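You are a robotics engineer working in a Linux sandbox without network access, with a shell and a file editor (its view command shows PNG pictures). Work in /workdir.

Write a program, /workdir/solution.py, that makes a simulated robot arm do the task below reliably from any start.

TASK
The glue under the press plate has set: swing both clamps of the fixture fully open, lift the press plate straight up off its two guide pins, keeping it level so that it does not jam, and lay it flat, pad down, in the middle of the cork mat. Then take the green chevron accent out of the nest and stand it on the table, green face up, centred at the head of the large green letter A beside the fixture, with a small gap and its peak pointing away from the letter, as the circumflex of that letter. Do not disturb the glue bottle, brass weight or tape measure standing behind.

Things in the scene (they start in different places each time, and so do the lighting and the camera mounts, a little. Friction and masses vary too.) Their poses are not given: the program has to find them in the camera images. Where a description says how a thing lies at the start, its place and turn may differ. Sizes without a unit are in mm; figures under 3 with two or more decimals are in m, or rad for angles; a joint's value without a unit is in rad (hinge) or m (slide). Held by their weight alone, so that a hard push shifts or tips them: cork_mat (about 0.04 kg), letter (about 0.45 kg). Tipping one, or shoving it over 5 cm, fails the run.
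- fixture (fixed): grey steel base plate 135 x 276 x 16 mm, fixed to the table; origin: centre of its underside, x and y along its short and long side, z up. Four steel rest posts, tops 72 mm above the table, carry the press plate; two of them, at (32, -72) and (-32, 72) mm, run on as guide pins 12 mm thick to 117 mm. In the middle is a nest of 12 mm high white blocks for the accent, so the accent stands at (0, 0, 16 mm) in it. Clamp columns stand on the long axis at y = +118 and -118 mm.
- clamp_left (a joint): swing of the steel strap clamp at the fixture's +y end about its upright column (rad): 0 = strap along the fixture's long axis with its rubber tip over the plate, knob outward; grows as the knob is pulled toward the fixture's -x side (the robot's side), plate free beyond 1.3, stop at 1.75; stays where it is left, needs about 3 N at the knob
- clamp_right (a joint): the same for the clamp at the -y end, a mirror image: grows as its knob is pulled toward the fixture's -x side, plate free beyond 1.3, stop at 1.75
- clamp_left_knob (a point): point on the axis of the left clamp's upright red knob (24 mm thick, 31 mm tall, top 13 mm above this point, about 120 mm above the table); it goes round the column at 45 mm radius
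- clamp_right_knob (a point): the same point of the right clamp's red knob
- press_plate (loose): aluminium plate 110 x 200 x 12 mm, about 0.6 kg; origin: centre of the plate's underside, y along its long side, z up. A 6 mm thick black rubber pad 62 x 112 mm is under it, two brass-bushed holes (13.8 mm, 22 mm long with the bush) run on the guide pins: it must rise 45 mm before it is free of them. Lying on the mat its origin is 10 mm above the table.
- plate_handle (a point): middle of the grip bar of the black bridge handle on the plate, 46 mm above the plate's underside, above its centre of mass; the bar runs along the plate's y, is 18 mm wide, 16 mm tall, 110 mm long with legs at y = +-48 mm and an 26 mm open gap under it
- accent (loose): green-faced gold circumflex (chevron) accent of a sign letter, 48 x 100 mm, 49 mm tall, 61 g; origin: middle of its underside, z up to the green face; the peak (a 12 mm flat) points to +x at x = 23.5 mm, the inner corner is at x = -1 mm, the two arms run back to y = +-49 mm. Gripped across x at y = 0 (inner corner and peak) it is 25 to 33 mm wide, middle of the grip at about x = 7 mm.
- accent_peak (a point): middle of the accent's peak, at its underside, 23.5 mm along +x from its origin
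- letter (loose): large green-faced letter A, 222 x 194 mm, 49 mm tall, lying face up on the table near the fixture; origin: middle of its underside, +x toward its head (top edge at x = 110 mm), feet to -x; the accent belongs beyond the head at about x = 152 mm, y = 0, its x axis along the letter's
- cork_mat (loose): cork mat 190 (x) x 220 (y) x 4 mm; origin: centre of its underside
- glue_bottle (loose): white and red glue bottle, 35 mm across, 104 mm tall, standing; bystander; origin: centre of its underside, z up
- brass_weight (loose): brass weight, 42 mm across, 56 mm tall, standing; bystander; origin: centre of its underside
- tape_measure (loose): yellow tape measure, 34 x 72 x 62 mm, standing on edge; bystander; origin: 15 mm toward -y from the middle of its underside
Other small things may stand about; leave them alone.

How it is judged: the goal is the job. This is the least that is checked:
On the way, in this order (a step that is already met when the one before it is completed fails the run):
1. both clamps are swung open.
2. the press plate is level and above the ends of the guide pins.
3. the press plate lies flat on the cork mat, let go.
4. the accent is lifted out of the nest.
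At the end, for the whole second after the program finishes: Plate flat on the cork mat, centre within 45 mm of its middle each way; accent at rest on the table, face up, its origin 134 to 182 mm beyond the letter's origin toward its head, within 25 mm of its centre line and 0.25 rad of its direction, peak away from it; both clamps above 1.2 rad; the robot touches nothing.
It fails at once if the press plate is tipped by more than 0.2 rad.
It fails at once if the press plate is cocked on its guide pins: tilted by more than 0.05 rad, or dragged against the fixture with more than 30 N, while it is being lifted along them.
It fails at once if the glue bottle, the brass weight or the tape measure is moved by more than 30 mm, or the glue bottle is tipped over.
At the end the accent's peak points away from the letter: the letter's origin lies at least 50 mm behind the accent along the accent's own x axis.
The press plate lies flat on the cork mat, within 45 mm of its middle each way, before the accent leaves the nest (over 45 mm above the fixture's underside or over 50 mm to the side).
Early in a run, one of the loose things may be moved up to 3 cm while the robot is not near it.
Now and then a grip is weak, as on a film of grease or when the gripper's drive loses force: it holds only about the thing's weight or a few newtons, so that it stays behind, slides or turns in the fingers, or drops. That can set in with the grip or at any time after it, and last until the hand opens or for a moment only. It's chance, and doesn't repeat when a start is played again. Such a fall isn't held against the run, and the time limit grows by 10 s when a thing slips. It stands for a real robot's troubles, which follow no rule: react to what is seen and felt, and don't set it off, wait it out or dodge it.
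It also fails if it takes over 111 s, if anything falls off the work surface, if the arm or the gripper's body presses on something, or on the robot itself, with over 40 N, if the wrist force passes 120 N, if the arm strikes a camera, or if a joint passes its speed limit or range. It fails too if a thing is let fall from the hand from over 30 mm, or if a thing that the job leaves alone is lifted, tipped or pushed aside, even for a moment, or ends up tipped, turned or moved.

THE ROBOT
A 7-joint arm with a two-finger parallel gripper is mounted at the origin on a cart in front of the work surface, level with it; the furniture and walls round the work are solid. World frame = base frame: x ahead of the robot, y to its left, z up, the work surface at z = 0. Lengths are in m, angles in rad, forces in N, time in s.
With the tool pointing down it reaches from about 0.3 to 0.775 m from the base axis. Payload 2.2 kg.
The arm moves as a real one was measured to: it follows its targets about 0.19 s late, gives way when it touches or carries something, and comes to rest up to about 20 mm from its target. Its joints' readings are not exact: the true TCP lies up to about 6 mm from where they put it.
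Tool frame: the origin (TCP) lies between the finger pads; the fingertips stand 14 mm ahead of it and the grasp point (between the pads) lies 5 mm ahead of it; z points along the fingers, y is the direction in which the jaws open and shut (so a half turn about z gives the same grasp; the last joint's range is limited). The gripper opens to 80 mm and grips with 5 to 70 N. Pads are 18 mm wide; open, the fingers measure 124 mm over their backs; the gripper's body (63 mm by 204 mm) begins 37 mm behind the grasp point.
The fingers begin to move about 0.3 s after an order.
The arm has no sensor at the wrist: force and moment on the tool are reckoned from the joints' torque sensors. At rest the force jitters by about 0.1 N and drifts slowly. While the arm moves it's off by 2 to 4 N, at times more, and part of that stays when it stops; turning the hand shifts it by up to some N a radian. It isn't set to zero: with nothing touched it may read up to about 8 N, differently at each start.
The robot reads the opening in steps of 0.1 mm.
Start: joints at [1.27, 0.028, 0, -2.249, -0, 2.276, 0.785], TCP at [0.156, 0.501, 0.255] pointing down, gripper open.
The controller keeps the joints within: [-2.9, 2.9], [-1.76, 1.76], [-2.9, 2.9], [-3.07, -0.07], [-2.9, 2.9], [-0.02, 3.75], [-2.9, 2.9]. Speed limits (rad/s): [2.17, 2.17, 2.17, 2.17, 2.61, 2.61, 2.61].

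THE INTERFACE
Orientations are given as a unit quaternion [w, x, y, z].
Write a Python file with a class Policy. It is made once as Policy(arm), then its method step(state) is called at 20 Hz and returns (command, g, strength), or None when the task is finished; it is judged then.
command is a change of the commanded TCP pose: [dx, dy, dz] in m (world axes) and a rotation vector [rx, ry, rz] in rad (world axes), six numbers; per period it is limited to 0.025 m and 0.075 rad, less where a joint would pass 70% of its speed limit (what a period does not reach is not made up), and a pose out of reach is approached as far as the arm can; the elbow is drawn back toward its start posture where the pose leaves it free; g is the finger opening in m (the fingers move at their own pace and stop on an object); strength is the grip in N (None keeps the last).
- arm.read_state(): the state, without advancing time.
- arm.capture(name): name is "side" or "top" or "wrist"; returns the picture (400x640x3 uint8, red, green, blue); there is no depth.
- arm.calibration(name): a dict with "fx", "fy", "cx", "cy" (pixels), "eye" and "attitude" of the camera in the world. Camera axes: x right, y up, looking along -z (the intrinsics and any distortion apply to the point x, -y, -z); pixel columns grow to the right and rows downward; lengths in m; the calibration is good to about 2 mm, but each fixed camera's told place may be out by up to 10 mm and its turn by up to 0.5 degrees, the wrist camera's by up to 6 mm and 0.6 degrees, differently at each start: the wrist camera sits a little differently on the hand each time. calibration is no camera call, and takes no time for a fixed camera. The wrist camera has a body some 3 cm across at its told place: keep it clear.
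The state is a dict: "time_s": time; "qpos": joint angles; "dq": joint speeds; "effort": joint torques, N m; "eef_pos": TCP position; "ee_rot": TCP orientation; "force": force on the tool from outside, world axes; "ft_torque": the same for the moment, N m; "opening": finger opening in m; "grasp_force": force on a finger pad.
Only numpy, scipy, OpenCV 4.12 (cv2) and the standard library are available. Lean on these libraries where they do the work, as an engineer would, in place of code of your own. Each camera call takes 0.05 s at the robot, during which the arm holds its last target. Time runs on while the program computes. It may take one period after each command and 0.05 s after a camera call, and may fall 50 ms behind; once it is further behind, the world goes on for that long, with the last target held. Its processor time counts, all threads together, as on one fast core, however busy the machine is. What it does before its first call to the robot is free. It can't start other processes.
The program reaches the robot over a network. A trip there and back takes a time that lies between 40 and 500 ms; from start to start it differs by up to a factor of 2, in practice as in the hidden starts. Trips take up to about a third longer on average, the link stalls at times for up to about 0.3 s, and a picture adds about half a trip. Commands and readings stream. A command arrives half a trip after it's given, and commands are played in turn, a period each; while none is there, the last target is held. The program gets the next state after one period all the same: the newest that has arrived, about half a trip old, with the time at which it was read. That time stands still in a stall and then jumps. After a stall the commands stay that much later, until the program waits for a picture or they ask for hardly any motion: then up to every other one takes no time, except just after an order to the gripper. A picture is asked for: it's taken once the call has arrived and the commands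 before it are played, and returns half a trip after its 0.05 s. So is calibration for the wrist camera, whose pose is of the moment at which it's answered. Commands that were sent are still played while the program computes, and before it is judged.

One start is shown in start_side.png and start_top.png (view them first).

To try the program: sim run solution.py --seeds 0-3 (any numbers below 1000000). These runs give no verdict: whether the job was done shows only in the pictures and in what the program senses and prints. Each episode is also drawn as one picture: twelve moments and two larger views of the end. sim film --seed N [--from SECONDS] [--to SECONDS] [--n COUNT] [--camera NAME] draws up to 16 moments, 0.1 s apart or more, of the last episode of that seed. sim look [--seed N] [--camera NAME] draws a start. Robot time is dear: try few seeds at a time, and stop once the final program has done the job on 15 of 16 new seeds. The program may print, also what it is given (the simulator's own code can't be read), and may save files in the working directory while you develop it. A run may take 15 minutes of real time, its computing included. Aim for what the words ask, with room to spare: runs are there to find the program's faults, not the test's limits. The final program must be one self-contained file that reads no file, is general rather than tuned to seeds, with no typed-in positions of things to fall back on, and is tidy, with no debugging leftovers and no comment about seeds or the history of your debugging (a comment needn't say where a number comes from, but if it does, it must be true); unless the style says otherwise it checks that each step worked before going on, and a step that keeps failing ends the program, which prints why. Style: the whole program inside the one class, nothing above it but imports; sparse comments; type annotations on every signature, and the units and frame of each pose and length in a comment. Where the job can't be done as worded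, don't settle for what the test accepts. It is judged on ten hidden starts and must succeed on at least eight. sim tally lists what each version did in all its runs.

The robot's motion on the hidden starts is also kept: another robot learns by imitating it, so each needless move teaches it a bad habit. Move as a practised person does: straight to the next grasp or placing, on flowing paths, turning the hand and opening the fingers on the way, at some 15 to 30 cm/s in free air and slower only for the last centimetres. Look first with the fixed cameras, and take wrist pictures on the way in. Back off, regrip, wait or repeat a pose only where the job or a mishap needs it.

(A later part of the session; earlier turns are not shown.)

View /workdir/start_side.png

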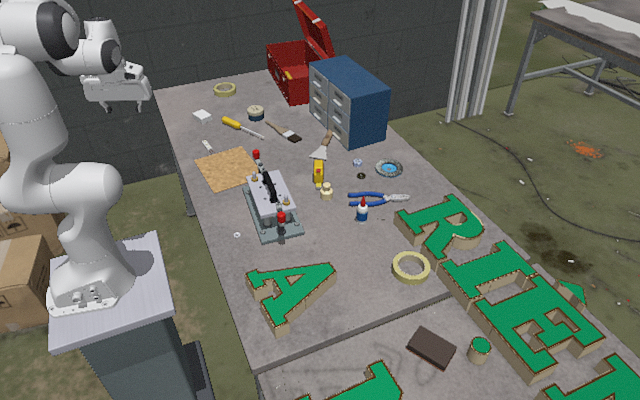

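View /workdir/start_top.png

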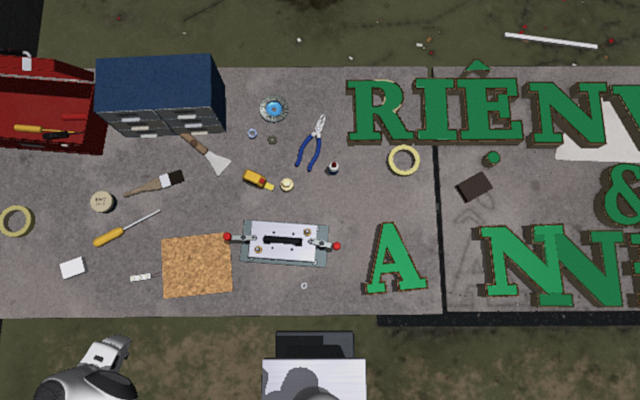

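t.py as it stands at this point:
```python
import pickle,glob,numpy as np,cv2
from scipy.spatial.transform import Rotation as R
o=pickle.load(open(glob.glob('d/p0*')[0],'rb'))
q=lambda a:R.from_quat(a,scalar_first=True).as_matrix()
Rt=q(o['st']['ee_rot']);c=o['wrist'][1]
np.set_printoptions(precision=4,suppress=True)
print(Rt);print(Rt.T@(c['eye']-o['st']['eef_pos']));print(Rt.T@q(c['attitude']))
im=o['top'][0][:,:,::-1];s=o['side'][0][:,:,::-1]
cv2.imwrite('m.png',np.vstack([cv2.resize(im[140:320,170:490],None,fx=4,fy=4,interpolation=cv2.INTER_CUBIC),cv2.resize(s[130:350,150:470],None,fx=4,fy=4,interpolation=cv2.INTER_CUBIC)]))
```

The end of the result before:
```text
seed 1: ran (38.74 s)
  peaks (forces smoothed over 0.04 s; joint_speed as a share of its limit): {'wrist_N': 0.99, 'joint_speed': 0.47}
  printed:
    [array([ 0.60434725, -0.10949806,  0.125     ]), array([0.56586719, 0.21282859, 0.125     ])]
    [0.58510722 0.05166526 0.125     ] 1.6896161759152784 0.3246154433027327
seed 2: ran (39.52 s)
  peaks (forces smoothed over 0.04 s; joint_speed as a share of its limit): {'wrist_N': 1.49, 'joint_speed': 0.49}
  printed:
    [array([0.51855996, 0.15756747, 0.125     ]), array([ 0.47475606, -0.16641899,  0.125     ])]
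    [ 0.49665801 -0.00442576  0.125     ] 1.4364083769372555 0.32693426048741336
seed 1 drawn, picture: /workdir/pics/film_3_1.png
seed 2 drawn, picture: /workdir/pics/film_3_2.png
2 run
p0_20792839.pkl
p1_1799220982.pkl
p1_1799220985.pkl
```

```bash
cd /workdir; cat > t.py <<'E'
import pickle,glob,numpy as np,cv2
from scipy.spatial.transform import Rotation as R
np.set_printoptions(precision=4,suppress=True,linewidth=200)
q=lambda a:R.from_quat(a,scalar_first=True)
for k,f in enumerate(sorted(glob.glob('d/p1*'))):
    log,pics=pickle.load(open(f,'rb'))
    ims=[]
    for n,im,c,a,b,d in pics:
        if n=='wrist':
            Rt=q(d['ee_rot']); ims.append(im[:,:,::-1])
            print(round(a['time_s'],3),round(b['time_s']-a['time_s'],3),round(d['time_s']-b['time_s'],3),Rt.inv().apply(c['eye']-d['eef_pos']),(Rt.inv()*q(c['attitude'])).as_quat(),c['fx'],c['cx'],c['cy'],d['eef_pos'])
    ims.append(ims[0]*0)
    cv2.imwrite(f'm{k}.png',np.vstack([np.hstack(ims[i:i+3]) for i in (0,3,6,9)]))
    if k==0:
      for i,(st,p,r,g) in enumerate(log):
        if i%4==0: print(i,round(st['time_s'],2),p*1000//1,np.round((st['eef_pos']-p)*1000,1),np.round((q(st['ee_rot'])*R.from_quat(r).inv()).as_rotvec(),3),np.round(st['force'],1),st['opening'])
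E
python3 t.py
```

View /workdir/m0.png

View /workdir/m1.png

```text
0.483 0.275 0.158 [ 0.0744 -0.0138 -0.0792] [-0.6958 -0.696  -0.1254 -0.1256] 322.0990273443005 311.279331177149 201.9197904685433 [0.1555 0.5011 0.2514]
4.417 0.283 0.158 [ 0.0744 -0.0138 -0.0792] [-0.6958 -0.696  -0.1254 -0.1256] 322.0990273443005 311.279331177149 201.9197904685433 [0.5638 0.2152 0.2467]
6.858 0.283 0.158 [ 0.0744 -0.0138 -0.0792] [-0.6958 -0.696  -0.1254 -0.1256] 322.0990273443005 311.279331177149 201.9197904685433 [0.5657 0.2153 0.1879]
10.3 0.283 0.158 [ 0.0744 -0.0138 -0.0792] [-0.6958 -0.696  -0.1254 -0.1256] 322.0990273443005 311.279331177149 201.9197904685433 [0.5657 0.2149 0.1874]
13.733 0.292 0.158 [ 0.0744 -0.0138 -0.0792] [-0.6958 -0.696  -0.1254 -0.1256] 322.0990273443005 311.279331177149 201.9197904685433 [ 0.6    -0.1073  0.188 ]
17.183 0.283 0.15 [ 0.0744 -0.0138 -0.0792] [-0.6958 -0.696  -0.1254 -0.1256] 322.0990273443005 311.279331177149 201.9197904685433 [ 0.6002 -0.1076  0.1883]
20.125 0.283 0.15 [ 0.0744 -0.0138 -0.0792] [-0.6958 -0.696  -0.1254 -0.1256] 322.0990273443005 311.279331177149 201.9197904685433 [0.5918 0.0528 0.194 ]
22.558 0.275 0.158 [ 0.0744 -0.0138 -0.0792] [-0.6958 -0.696  -0.1254 -0.1256] 322.0990273443005 311.279331177149 201.9197904685433 [0.588  0.0537 0.2954]
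25.992 0.283 0.15 [ 0.0744 -0.0138 -0.0792] [-0.6958 -0.696  -0.1254 -0.1256] 322.0990273443005 311.279331177149 201.9197904685433 [0.5816 0.2984 0.2482]
30.425 0.283 0.158 [ 0.0744 -0.0138 -0.0792] [-0.6958 -0.696  -0.1254 -0.1256] 322.0990273443005 311.279331177149 201.9197904685433 [ 0.5847 -0.2961  0.2467]
32.65 0.283 0.15 [ 0.0744 -0.0138 -0.0792] [-0.6958 -0.696  -0.1254 -0.1256] 322.0990273443005 311.279331177149 201.9197904685433 [ 0.5861 -0.2971  0.2498]
0 0.0 [155. 501. 251.] [-0.  0.  0.] [-0.  0. -0.] [-0.1 -3.5 -1. ] 0.080454
4 1.12 [158. 498. 251.] [-3.5  2.5  0. ] [-0.    -0.    -0.004] [-0.1 -3.4 -1. ] 0.080454
8 1.32 [173. 488. 251.] [-17.9  12.6   0.1] [-0.     0.    -0.018] [-0.2 -3.5 -1. ] 0.080454
12 1.52 [202. 468. 251.] [-44.9  32.3   0.2] [-0.001 -0.    -0.052] [-0.9 -3.4 -0.8] 0.08004
16 1.72 [245. 437. 251.] [-74.3  56.6  -1.3] [-0.005  0.001 -0.086] [-0.8 -2.7 -0.8] 0.08004
20 1.92 [300. 399. 250.] [-96.4  76.8  -4.7] [-0.015  0.004 -0.114] [-1.  -2.9 -0.6] 0.08004
24 2.12 [360. 356. 250.] [-109.9   88.3   -4.7] [-0.019  0.008 -0.135] [-0.  -2.7 -1.8] 0.08004
28 2.32 [421. 314. 250.] [-114.2   90.2   -3.2] [-0.016  0.011 -0.144] [-0.4 -0.9 -1.2] 0.08004
32 2.52 [475. 276. 250.] [-111.3   79.7   -2.2] [-0.011  0.01  -0.139] [-0.1 -1.3 -1.6] 0.08004
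36 2.72 [518. 245. 250.] [-99.9  61.8   1.9] [-0.004  0.    -0.119] [ 0.8 -1.1 -1.8] 0.08004
40 2.91 [547. 225. 250.] [-79.1  45.7   3.1] [ 0.005 -0.01  -0.095] [ 0.2 -1.7 -1.2] 0.08004
44 3.12 [562. 215. 250.] [-48.6  25.9   0.9] [ 0.006 -0.018 -0.064] [ 1.8 -1.1 -1.1] 0.08004
48 3.32 [565. 212. 250.] [-22.4   8.3  -0.9] [-0.    -0.019 -0.038] [ 1.2 -1.3 -0.8] 0.08004
52 3.51 [565. 212. 250.] [-7.1 -1.  -1.7] [-0.005 -0.018 -0.023] [ 1.5 -0.4 -1.1] 0.08004
56 3.72 [565. 212. 250.] [-2.5 -1.2 -2.4] [-0.004 -0.016 -0.017] [ 1.8 -0.2 -1.8] 0.08004
60 3.92 [565. 212. 250.] [-2.4  0.7 -2.4] [ 0.    -0.014 -0.015] [ 1.6  0.5 -1.9] 0.08004
64 4.12 [565. 212. 250.] [-2.3  1.3 -2.7] [ 0.004 -0.013 -0.015] [ 1.6  0.4 -2. ] 0.08004
68 4.32 [565. 212. 250.] [-2.2  1.6 -2.9] [ 0.008 -0.011 -0.015] [ 1.5  0.3 -2. ] 0.08004
72 4.96 [565. 212. 248.] [-2.1  2.4 -1.7] [ 0.016 -0.008 -0.015] [ 0.9 -0.  -2.3] 0.08004
76 5.16 [565. 212. 235.] [-2.1  2.6 10.8] [ 0.016 -0.008 -0.015] [ 1.2 -0.  -2.1] 0.08004
80 5.36 [565. 212. 214.] [-2.4  2.9 31.4] [ 0.018 -0.006 -0.015] [ 1.1  0.2 -1.4] 0.08004
84 5.56 [565. 212. 196.] [-3.5  2.2 40.6] [ 0.013  0.008 -0.015] [ 1.5 -0.4 -0.7] 0.08004
88 5.75 [565. 212. 190.] [-2.   2.2 28. ] [ 0.007  0.015 -0.016] [ 1.1 -0.9 -0.2] 0.08004
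92 5.96 [565. 212. 190.] [-1.   2.3  6.4] [ 0.003  0.018 -0.016] [ 0.1 -0.9 -1.3] 0.08004
96 6.16 [565. 212. 190.] [-0.6  2.7 -1.4] [ 0.003  0.019 -0.016] [ 0.5 -1.1 -1.2] 0.08004
100 6.36 [565. 212. 190.] [-0.3  2.8 -1.5] [ 0.005  0.019 -0.015] [ 0.  -0.9 -0.8] 0.08004
104 6.56 [565. 212. 190.] [-0.3  2.7 -1.7] [ 0.006  0.019 -0.014] [ 0.3 -1.1 -0.8] 0.08004
108 6.76 [565. 212. 190.] [-0.2  2.7 -1.9] [ 0.006  0.019 -0.012] [ 0.1 -0.8 -0.6] 0.08004
112 7.4 [565. 212. 190.] [-0.1  2.5 -2.1] [ 0.007  0.02  -0.014] [ 0.5 -0.9 -0.7] 0.08004
116 7.6 [565. 212. 190.] [-0.2  2.6 -2.2] [ 0.006  0.02  -0.065] [ 0.3 -0.8 -0.6] 0.08004
120 7.8 [565. 212. 190.] [-0.3  2.7 -2.3] [ 0.004  0.02  -0.188] [ 0.4 -1.  -0.1] 0.08004
124 8.0 [565. 212. 190.] [-0.5  3.3 -2.5] [ 0.     0.02  -0.341] [ 1.5 -1.4  0. ] 0.08004
128 8.2 [565. 212. 190.] [-0.6  3.2 -2.8] [-0.001  0.021 -0.464] [ 2.2 -0.1  0.1] 0.08004
132 8.4 [565. 212. 190.] [-0.6  3.  -3.1] [-0.002  0.022 -0.527] [ 2.   0.3 -0.1] 0.08004
136 8.6 [565. 212. 190.] [-0.6  2.8 -3.2] [-0.002  0.022 -0.513] [ 1.5  2.1 -0.5] 0.08004
140 8.8 [565. 212. 190.] [-0.6  2.8 -3.1] [-0.001  0.022 -0.426] [ 1.5  3.5 -0.7] 0.08004
144 9.0 [565. 212. 190.] [-0.5  2.8 -2.8] [ 0.001  0.021 -0.29 ] [ 0.9  4.1 -0.9] 0.08004
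148 9.2 [565. 212. 190.] [-0.5  2.8 -2.6] [ 0.002  0.02  -0.148] [ 1.4  3.7 -0.1] 0.08004
152 9.4 [565. 212. 190.] [-0.5  2.9 -2.6] [ 0.002  0.02  -0.059] [ 0.4  5.  -0.7] 0.08004
156 9.6 [565. 212. 190.] [-0.5  2.9 -2.6] [ 0.003  0.02  -0.03 ] [ 0.8  4.9 -0.3] 0.08004
160 9.8 [565. 212. 190.] [-0.5  2.9 -2.6] [ 0.003  0.02  -0.024] [ 0.4  4.9 -0. ] 0.08004
164 10.0 [565. 212. 190.] [-0.5  2.9 -2.6] [ 0.003  0.02  -0.022] [ 0.4  4.9 -0.3] 0.08004
168 10.2 [565. 212. 190.] [-0.5  2.9 -2.6] [ 0.003  0.02  -0.021] [ 0.7  4.7 -0.2] 0.08004
172 10.84 [566. 211. 190.] [-0.3  3.2 -2.6] [ 0.002  0.02  -0.02 ] [ 0.8  4.8 -0.4] 0.08004
176 11.04 [567. 199. 190.] [-1.7 15.  -2.6] [ 0.002  0.02  -0.016] [ 0.7  4.9 -0.4] 0.08004
180 11.24 [570. 170. 190.] [-4.5 42.6 -2.6] [ 0.001  0.019 -0.007] [ 0.4  5.1 -0.7] 0.08004
184 11.44 [576. 124. 190.] [-6.4 78.  -3.1] [-0.005  0.018  0.006] [ 0.9  4.7 -0.6] 0.08004
188 11.64 [583.  66. 190.] [ -7.2 107.3  -6. ] [-0.015  0.022  0.019] [ 1.1  5.5 -1.3] 0.08004
192 11.84 [590.   7. 190.] [ -6.6 117.9  -7.3] [-0.02   0.027  0.024] [ 0.2  3.4 -0.9] 0.08004
196 12.04 [596. -46. 190.] [ -6.  109.9  -6.4] [-0.019  0.03   0.021] [ 1.6  3.9 -0.9] 0.08004
200 12.24 [601. -85. 190.] [-7.  86.7 -5.8] [-0.017  0.03   0.013] [ 0.8  5.4 -0.7] 0.08004
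204 12.44 [ 603. -105.  190.] [-10.3  54.7  -4.4] [-0.015  0.028  0.003] [0.1 3.5 0.5] 0.08004
208 12.64 [ 604. -110.  190.] [-9.6 23.7 -0.4] [-0.014  0.018 -0.007] [0.1 5.5 0.9] 0.08004
212 12.84 [ 604. -110.  190.] [-6.9  5.5 -0.3] [-0.014  0.013 -0.012] [ 0.5  4.9 -0.2] 0.08004
216 13.04 [ 604. -110.  190.] [-5.2  1.3 -1.7] [-0.015  0.013 -0.014] [ 0.6  4.9 -0.2] 0.08004
220 13.24 [ 604. -110.  190.] [-4.7  1.3 -1.9] [-0.015  0.012 -0.014] [ 0.4  4.8 -0.1] 0.08004
224 13.44 [ 604. -110.  190.] [-4.5  1.7 -1.8] [-0.014  0.012 -0.013] [ 0.5  4.9 -0.1] 0.08004
228 13.64 [ 604. -110.  190.] [-4.5  2.  -1.9] [-0.012  0.012 -0.013] [ 0.7  5.  -0.1] 0.08004
232 14.28 [ 604. -110.  190.] [-4.3  2.2 -2. ] [-0.008  0.011 -0.009] [ 0.7  5.3 -0.4] 0.08004
236 14.48 [ 604. -110.  190.] [-4.3  2.3 -2. ] [-0.008  0.011  0.039] [ 0.5  5.2 -0.4] 0.08004
240 14.68 [ 604. -110.  190.] [-4.4  2.  -2. ] [-0.006  0.012  0.157] [ 0.6  5.4 -0.3] 0.08004
244 14.88 [ 604. -110.  190.] [-4.6  0.7 -2. ] [-0.006  0.012  0.315] [ 0.8  5.5 -0.5] 0.08004
248 15.07 [ 604. -110.  190.] [-4.6  0.7 -2. ] [-0.004  0.012  0.441] [ 1.3  4.2 -0.7] 0.08004
252 15.28 [ 604. -110.  190.] [-4.6  0.5 -1.9] [0.001 0.01  0.493] [ 1.2  3.6 -2. ] 0.08004
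256 15.48 [ 604. -110.  190.] [-4.8 -1.  -1.6] [0.004 0.008 0.479] [ 2.5  1.5 -0.9] 0.08004
260 15.68 [ 604. -110.  190.] [-4.6 -0.6 -1.3] [0.004 0.007 0.408] [ 1.7  0.7 -1.6] 0.08004
264 15.88 [ 604. -110.  190.] [-4.4 -0.1 -1.1] [0.004 0.006 0.272] [ 0.5  0.2 -1.8] 0.08004
268 16.08 [ 604. -110.  190.] [-4.4 -0.2 -1. ] [0.004 0.006 0.14 ] [ 0.1 -1.5 -1. ] 0.08004
272 16.28 [ 604. -110.  190.] [-4.4 -0.2 -1. ] [0.004 0.006 0.057] [ 0.1 -1.4 -1.1] 0.08004
276 16.48 [ 604. -110.  190.] [-4.4 -0.2 -1. ] [0.004 0.006 0.029] [ 0.  -2.  -0.9] 0.08004
280 16.68 [ 604. -110.  190.] [-4.4 -0.2 -1. ] [0.004 0.006 0.023] [-0.1 -1.7 -0.7] 0.08004
284 16.88 [ 604. -110.  190.] [-4.3  0.2 -1. ] [0.004 0.006 0.022] [-0.1 -2.  -0.8] 0.08004
288 17.08 [ 604. -110.  190.] [-4.1  1.5 -1.2] [0.006 0.006 0.021] [-0.2 -2.1 -0.5] 0.08004
292 17.72 [ 604. -109.  190.] [-4.   0.6 -1.8] [0.013 0.006 0.018] [-0.  -1.6 -0.7] 0.08004
296 17.93 [602. -96. 190.] [ -2.5 -11.9  -2.6] [0.013 0.006 0.018] [-0.2 -1.7 -0.5] 0.08004
300 18.12 [599. -68. 192.] [  1.2 -38.2  -4.5] [0.015 0.006 0.017] [ 0.2 -2.5 -0.4] 0.08004
304 18.32 [594. -29. 195.] [  7.6 -64.9  -7.4] [0.02  0.006 0.014] [ 0.4 -3.6 -0.1] 0.08004
308 18.52 [590.   9. 197.] [ 15.  -77.6 -10.5] [0.023 0.008 0.012] [ 0.6 -2.4 -0.5] 0.08004
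312 18.73 [586.  37. 199.] [ 17.1 -65.4 -11.9] [0.024 0.014 0.014] [ 2.5 -3.2 -1.8] 0.08004
316 18.93 [585.  50. 199.] [ 13.8 -37.1  -9.4] [0.024 0.016 0.015] [ 2.1 -2.3 -0.4] 0.08004
320 19.12 [585.  51. 200.] [  9.4 -10.3  -6.7] [0.023 0.017 0.016] [ 1.7 -2.8 -1.6] 0.08004
324 19.32 [585.  51. 200.] [ 7.1  0.7 -5.8] [0.023 0.017 0.015] [ 2.4 -2.4 -1.3] 0.08004
328 19.52 [585.  51. 200.] [ 6.8  1.1 -6. ] [0.023 0.018 0.014] [ 2.8 -3.3 -1.5] 0.08004
332 19.73 [585.  51. 200.] [ 6.7  1.1 -6. ] [0.023 0.018 0.014] [ 2.5 -2.5 -1.4] 0.08004
336 19.93 [585.  51. 200.] [ 6.7  1.2 -6. ] [0.023 0.018 0.014] [ 2.6 -2.9 -1.8] 0.08004
340 20.12 [585.  51. 200.] [ 6.7  1.1 -6.1] [0.023 0.018 0.014] [ 2.4 -2.9 -1.4] 0.08004
344 20.76 [585.  51. 210.] [  6.7   1.1 -16.4] [0.023 0.018 0.014] [ 2.4 -3.  -1.3] 0.08004
348 20.96 [585.  51. 240.] [  6.8   1.2 -46.4] [0.023 0.017 0.014] [ 2.5 -2.9 -1.9] 0.08004
352 21.16 [585.  51. 276.] [  8.3   1.3 -74.3] [0.024 0.005 0.015] [ 3.2 -3.1 -2.9] 0.08004
356 21.36 [585.  51. 297.] [  6.5   1.5 -68.1] [0.025 0.001 0.016] [ 1.5 -1.9 -2.3] 0.08004
360 21.56 [585.  51. 300.] [  5.3   1.9 -31.4] [ 0.027 -0.004  0.017] [ 2.9 -1.1 -0. ] 0.08004
364 21.76 [585.  51. 300.] [ 3.8  2.1 -7.1] [ 0.029 -0.009  0.017] [ 1.8 -1.1 -0. ] 0.08004
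368 21.96 [585.  51. 300.] [ 3.1  2.1 -4.5] [ 0.028 -0.007  0.017] [ 1.8 -1.  -0.8] 0.08004
372 22.16 [585.  51. 300.] [ 2.9  2.  -4.6] [ 0.028 -0.006  0.017] [ 1.9 -1.  -1. ] 0.08004
376 22.36 [585.  51. 300.] [ 2.9  2.  -4.6] [ 0.028 -0.006  0.017] [ 2.  -1.  -0.9] 0.08004
380 22.56 [585.  51. 299.] [ 2.9  2.  -4.6] [ 0.028 -0.006  0.017] [ 2.1 -1.3 -0.8] 0.08004
384 23.19 [585.  55. 299.] [ 2.9 -2.  -3.8] [ 0.028 -0.006  0.017] [ 1.9 -1.  -0.9] 0.08004
388 23.39 [585.  71. 296.] [  2.9 -17.6  -0.6] [ 0.028 -0.006  0.017] [ 2.  -1.1 -0.9] 0.08004
392 23.59 [585. 100. 290.] [  2.7 -45.    5.3] [ 0.028 -0.006  0.015] [ 2.  -1.4 -0.8] 0.08004
396 23.79 [585. 141. 281.] [  1.  -70.4  12.7] [ 0.029 -0.004  0.014] [ 2.4 -2.4 -0.7] 0.08004
400 23.99 [585. 187. 272.] [ -3.7 -85.8  16.4] [0.028 0.007 0.015] [ 2.  -0.7 -1.6] 0.08004
404 24.19 [585. 231. 263.] [ -7.6 -89.1  17.5] [0.024 0.017 0.016] [ 1.5 -1.4 -0.1] 0.08004
408 24.38 [585. 267. 256.] [ -9.1 -81.1  16.4] [0.021 0.02  0.017] [ 1.2 -0.3 -1.8] 0.08004
412 24.59 [585. 289. 252.] [ -9.8 -58.4  11.4] [0.018 0.021 0.018] [ 2.6 -1.2 -1.7] 0.08004
416 24.79 [585. 299. 250.] [ -9.2 -32.6   5.5] [0.018 0.02  0.018] [ 1.6 -0.6 -1. ] 0.08004
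420 24.99 [585. 300. 250.] [ -7.6 -11.3   0.4] [0.019 0.017 0.018] [ 2.6 -1.  -1.6] 0.08004
424 25.19 [585. 300. 250.] [-5.8 -1.8 -2. ] [0.021 0.016 0.018] [ 2.9 -1.  -0.7] 0.08004
428 25.39 [585. 300. 250.] [-4.5 -0.7 -2. ] [0.022 0.014 0.018] [ 2.3 -0.8 -0.7] 0.08004
432 25.59 [585. 300. 250.] [-3.9 -1.1 -1.6] [0.021 0.013 0.017] [ 2.5 -0.6 -0.7] 0.08004
436 25.79 [585. 300. 250.] [-3.8 -1.3 -1.7] [0.019 0.012 0.017] [ 2.8 -0.6 -0.9] 0.08004
440 25.99 [585. 299. 250.] [-3.7 -1.3 -1.8] [0.017 0.011 0.017] [ 2.8 -0.6 -0.7] 0.08004
444 26.62 [585. 296. 250.] [-3.5  1.5 -1.8] [0.014 0.009 0.017] [ 2.7 -0.6 -0.9] 0.08004
448 26.82 [585. 284. 250.] [-3.4 14.1 -1.8] [0.013 0.009 0.017] [ 2.7 -0.7 -1. ] 0.08004
452 27.02 [585. 257. 250.] [-2.1 38.5 -1.9] [0.011 0.008 0.013] [ 2.5 -0.  -1.5] 0.08004
456 27.23 [585. 214. 250.] [ 2.4 71.2 -2.4] [ 0.005  0.006 -0.003] [ 2.4 -1.  -1.7] 0.08004
460 27.43 [585. 158. 250.] [  7.  103.8  -6. ] [-0.007  0.012 -0.012] [ 2.1  0.9 -1.6] 0.08004
464 27.62 [585.  92. 250.] [ 11.  126.3  -6.9] [-0.016  0.014 -0.013] [ 1.9 -0.3 -1.1] 0.08004
468 27.82 [585.  18. 250.] [ 12.7 139.8  -5.7] [-0.017  0.017 -0.014] [ 1.7 -0.  -0.6] 0.08004
472 28.02 [585. -56. 250.] [ 11.9 144.3  -4.8] [-0.017  0.02  -0.015] [ 2.5 -0.7 -0.7] 0.08004
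476 28.23 [ 585. -127.  250.] [  9.4 139.4  -4.3] [-0.015  0.023 -0.016] [ 3.5 -1.3 -2.6] 0.08004
480 28.43 [ 585. -189.  250.] [  5.1 125.9  -3.7] [-0.011  0.024 -0.017] [ 1.7 -2.7 -1.1] 0.08004
484 28.62 [ 585. -238.  250.] [ -4.4 106.6  -1.8] [-0.006  0.019 -0.017] [ 1.5 -1.6 -2. ] 0.08004
488 28.82 [ 585. -273.  250.] [-7.8 82.   1. ] [-0.006  0.004 -0.017] [ 1.7 -1.2 -1.5] 0.08004
492 29.02 [ 585. -293.  250.] [-7.1 54.2 -0.3] [-0.01  -0.004 -0.017] [ 2.5 -0.1 -0.7] 0.08004
496 29.23 [ 585. -300.  250.] [-6.3 27.7 -1.9] [-0.013 -0.002 -0.017] [ 2.1 -0.4 -1.5] 0.08004
500 29.43 [ 585. -300.  250.] [-5.4  8.3 -2.3] [-0.015  0.001 -0.017] [ 1.1 -1.5 -0.9] 0.08004
504 29.62 [ 585. -300.  250.] [-3.7  1.8 -2.7] [-0.014  0.001 -0.017] [ 1.7 -1.1 -0.6] 0.08004
508 29.82 [ 585. -300.  250.] [-2.   2.4 -2.8] [-0.009 -0.001 -0.016] [ 1.5 -1.3 -0.8] 0.08004
512 30.02 [ 585. -300.  250.] [-1.3  3.1 -2.8] [-0.005 -0.004 -0.015] [ 1.2 -1.6 -0.7] 0.08004
516 30.23 [ 585. -300.  250.] [-1.1  3.3 -3. ] [-0.001 -0.006 -0.015] [ 1.4 -1.3 -0.8] 0.08004
520 30.43 [ 585. -300.  250.] [-0.8  3.6 -3.2] [ 0.003 -0.007 -0.015] [ 1.6 -1.1 -0.9] 0.08004
524 31.35 [ 585. -300.  252.] [-0.3  4.1 -5.8] [ 0.009 -0.01  -0.015] [ 1.5 -0.5 -0.8] 0.08004
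528 31.55 [ 585. -300.  254.] [-0.2  4.1 -8.2] [ 0.009 -0.011 -0.014] [ 1.4 -0.8 -0.9] 0.08004
532 31.75 [ 585. -300.  255.] [ 0.3  3.8 -6.8] [ 0.009 -0.01  -0.012] [ 1.  -0.6 -1.3] 0.06913799999999999
536 31.95 [ 585. -300.  255.] [ 0.9  3.2 -5. ] [ 0.009 -0.011 -0.01 ] [ 0.8 -0.1 -1.3] 0.049403999999999997
540 32.15 [ 585. -300.  255.] [ 1.   3.1 -4.9] [ 0.01  -0.011 -0.009] [ 0.7 -0.2 -1.2] 0.031464
544 32.35 [ 585. -300.  255.] [ 1.   3.1 -5. ] [ 0.01  -0.01  -0.007] [ 0.7 -0.2 -1.2] 0.030084
548 32.55 [ 585. -300.  255.] [ 0.9  3.  -5.1] [ 0.01  -0.01  -0.006] [ 0.5 -0.2 -1.1] 0.029945999999999997
552 33.18 [ 589. -300.  255.] [-3.5  2.9 -5.1] [ 0.011 -0.011 -0.003] [ 0.6 -0.4 -0.8] 0.029945999999999997
556 33.38 [ 590. -300.  255.] [-4.   3.  -5.1] [ 0.011 -0.011 -0.003] [ 0.2 -0.4 -0.9] 0.029945999999999997
560 33.58 [ 590. -300.  255.] [-2.1  3.9 -3.2] [ 0.011 -0.012  0.   ] [-0.2 -0.3 -0.9] 0.029945999999999997
564 33.78 [ 590. -300.  255.] [-1.5  4.2 -2.5] [ 0.011 -0.013  0.003] [ 0.1 -0.6 -1.2] 0.029945999999999997
568 33.98 [ 595. -300.  255.] [-6.   3.8 -2.9] [ 0.011 -0.012  0.003] [-0.  -0.6 -1.2] 0.029945999999999997
572 34.18 [ 595. -300.  255.] [-5.   3.8 -2.7] [ 0.012 -0.012  0.005] [ 0.  -0.6 -1.2] 0.029945999999999997
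576 34.38 [ 595. -300.  255.] [-1.8  4.2 -2.5] [ 0.012 -0.013  0.008] [ 0.  -1.4 -0.6] 0.029945999999999997
580 34.58 [ 590. -300.  255.] [ 3.5  3.8 -3.1] [ 0.012 -0.012  0.009] [-0.1 -1.2 -0.2] 0.029945999999999997
584 34.78 [ 590. -300.  255.] [ 4.   3.5 -3.1] [ 0.012 -0.012  0.009] [-0.  -1.2 -0.5] 0.029945999999999997
588 34.98 [ 590. -300.  255.] [ 3.2  2.1 -3.1] [ 0.012 -0.012  0.008] [ 0.3 -1.3 -0.4] 0.029945999999999997
592 35.18 [ 589. -300.  255.] [ 3.3  1.2 -3.1] [ 0.012 -0.012  0.007] [ 0.1 -1.1 -0. ] 0.029945999999999997
596 35.38 [ 585. -300.  255.] [ 7.9  1.4 -3.2] [ 0.012 -0.012  0.008] [ 0.3 -1.  -0.1] 0.029945999999999997
600 35.58 [ 585. -300.  255.] [ 7.6  1.  -3.2] [ 0.012 -0.012  0.008] [-0.  -1.2 -0.2] 0.029945999999999997
604 35.78 [ 585. -300.  255.] [ 6.8 -0.8 -3.2] [ 0.012 -0.012  0.005] [-0.  -1.4  0.3] 0.029945999999999997
608 35.98 [ 585. -296.  255.] [ 6.7 -5.4 -3.2] [ 0.012 -0.012  0.005] [-0.3 -0.6  0.3] 0.029945999999999997
612 36.18 [ 585. -295.  255.] [ 6.8 -5.6 -3.2] [ 0.012 -0.012  0.006] [-0.2 -1.   0.6] 0.029945999999999997
616 36.38 [ 585. -295.  255.] [ 7.5 -2.9 -4.2] [ 0.014 -0.011  0.01 ] [-0.1 -1.   0.4] 0.029945999999999997
620 36.58 [ 585. -295.  255.] [ 7.8 -2.  -4.7] [ 0.015 -0.01   0.013] [ 0.1 -1.5 -0.2] 0.029945999999999997
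624 36.78 [ 585. -290.  255.] [ 7.8 -6.5 -4.7] [ 0.015 -0.01   0.013] [ 0.2 -1.6 -0.1] 0.029945999999999997
628 36.98 [ 585. -290.  255.] [ 7.9 -5.6 -5. ] [ 0.016 -0.009  0.014] [ 0.1 -1.8  0. ] 0.029945999999999997
632 37.18 [ 585. -290.  255.] [ 8.6 -2.6 -6. ] [ 0.018 -0.008  0.016] [ 0.6 -1.5 -0.3] 0.029945999999999997
0.508 0.3 0.183 [ 0.0744 -0.0138 -0.0792] [-0.6958 -0.696  -0.1254 -0.1256] 322.0990273443005 311.279331177149 201.9197904685433 [0.1554 0.5011 0.2513]
4.492 0.3 0.167 [ 0.0744 -0.0137 -0.0792] [-0.6958 -0.696  -0.1254 -0.1256] 322.0990273443005 311.279331177149 201.9197904685433 [0.5162 0.1584 0.2476]
6.958 0.308 0.167 [ 0.0745 -0.0138 -0.0792] [-0.6958 -0.696  -0.1254 -0.1256] 322.0990273443005 311.279331177149 201.9197904685433 [0.5186 0.1589 0.1888]
10.433 0.308 0.175 [ 0.0745 -0.0137 -0.0792] [-0.6958 -0.696  -0.1254 -0.1256] 322.0990273443005 311.279331177149 201.9197904685433 [0.5178 0.1608 0.1879]
13.917 0.3 0.175 [ 0.0744 -0.0137 -0.0792] [-0.6958 -0.696  -0.1254 -0.1256] 322.0990273443005 311.279331177149 201.9197904685433 [ 0.4719 -0.1636  0.1852]
17.392 0.292 0.175 [ 0.0745 -0.0138 -0.0792] [-0.6958 -0.696  -0.1254 -0.1256] 322.0990273443005 311.279331177149 201.9197904685433 [ 0.4727 -0.1664  0.1855]
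20.358 0.442 0.167 [ 0.0744 -0.0138 -0.0792] [-0.6958 -0.696  -0.1254 -0.1256] 322.0990273443005 311.279331177149 201.9197904685433 [ 0.5013 -0.0048  0.1935]
22.967 0.3 0.183 [ 0.0744 -0.0138 -0.0792] [-0.6958 -0.696  -0.1254 -0.1256] 322.0990273443005 311.279331177149 201.9197904685433 [ 0.4997 -0.0053  0.2954]
26.45 0.308 0.167 [ 0.0744 -0.0138 -0.0792] [-0.6958 -0.696  -0.1254 -0.1256] 322.0990273443005 311.279331177149 201.9197904685433 [0.493  0.2978 0.2485]
30.925 0.342 0.175 [ 0.0745 -0.0138 -0.0792] [-0.6958 -0.696  -0.1254 -0.1256] 322.0990273443005 311.279331177149 201.9197904685433 [ 0.4961 -0.2968  0.2469]
33.242 0.333 0.192 [ 0.0744 -0.0138 -0.0792] [-0.6958 -0.696  -0.1254 -0.1256] 322.0990273443005 311.279331177149 201.9197904685433 [ 0.4983 -0.297   0.2497]
```

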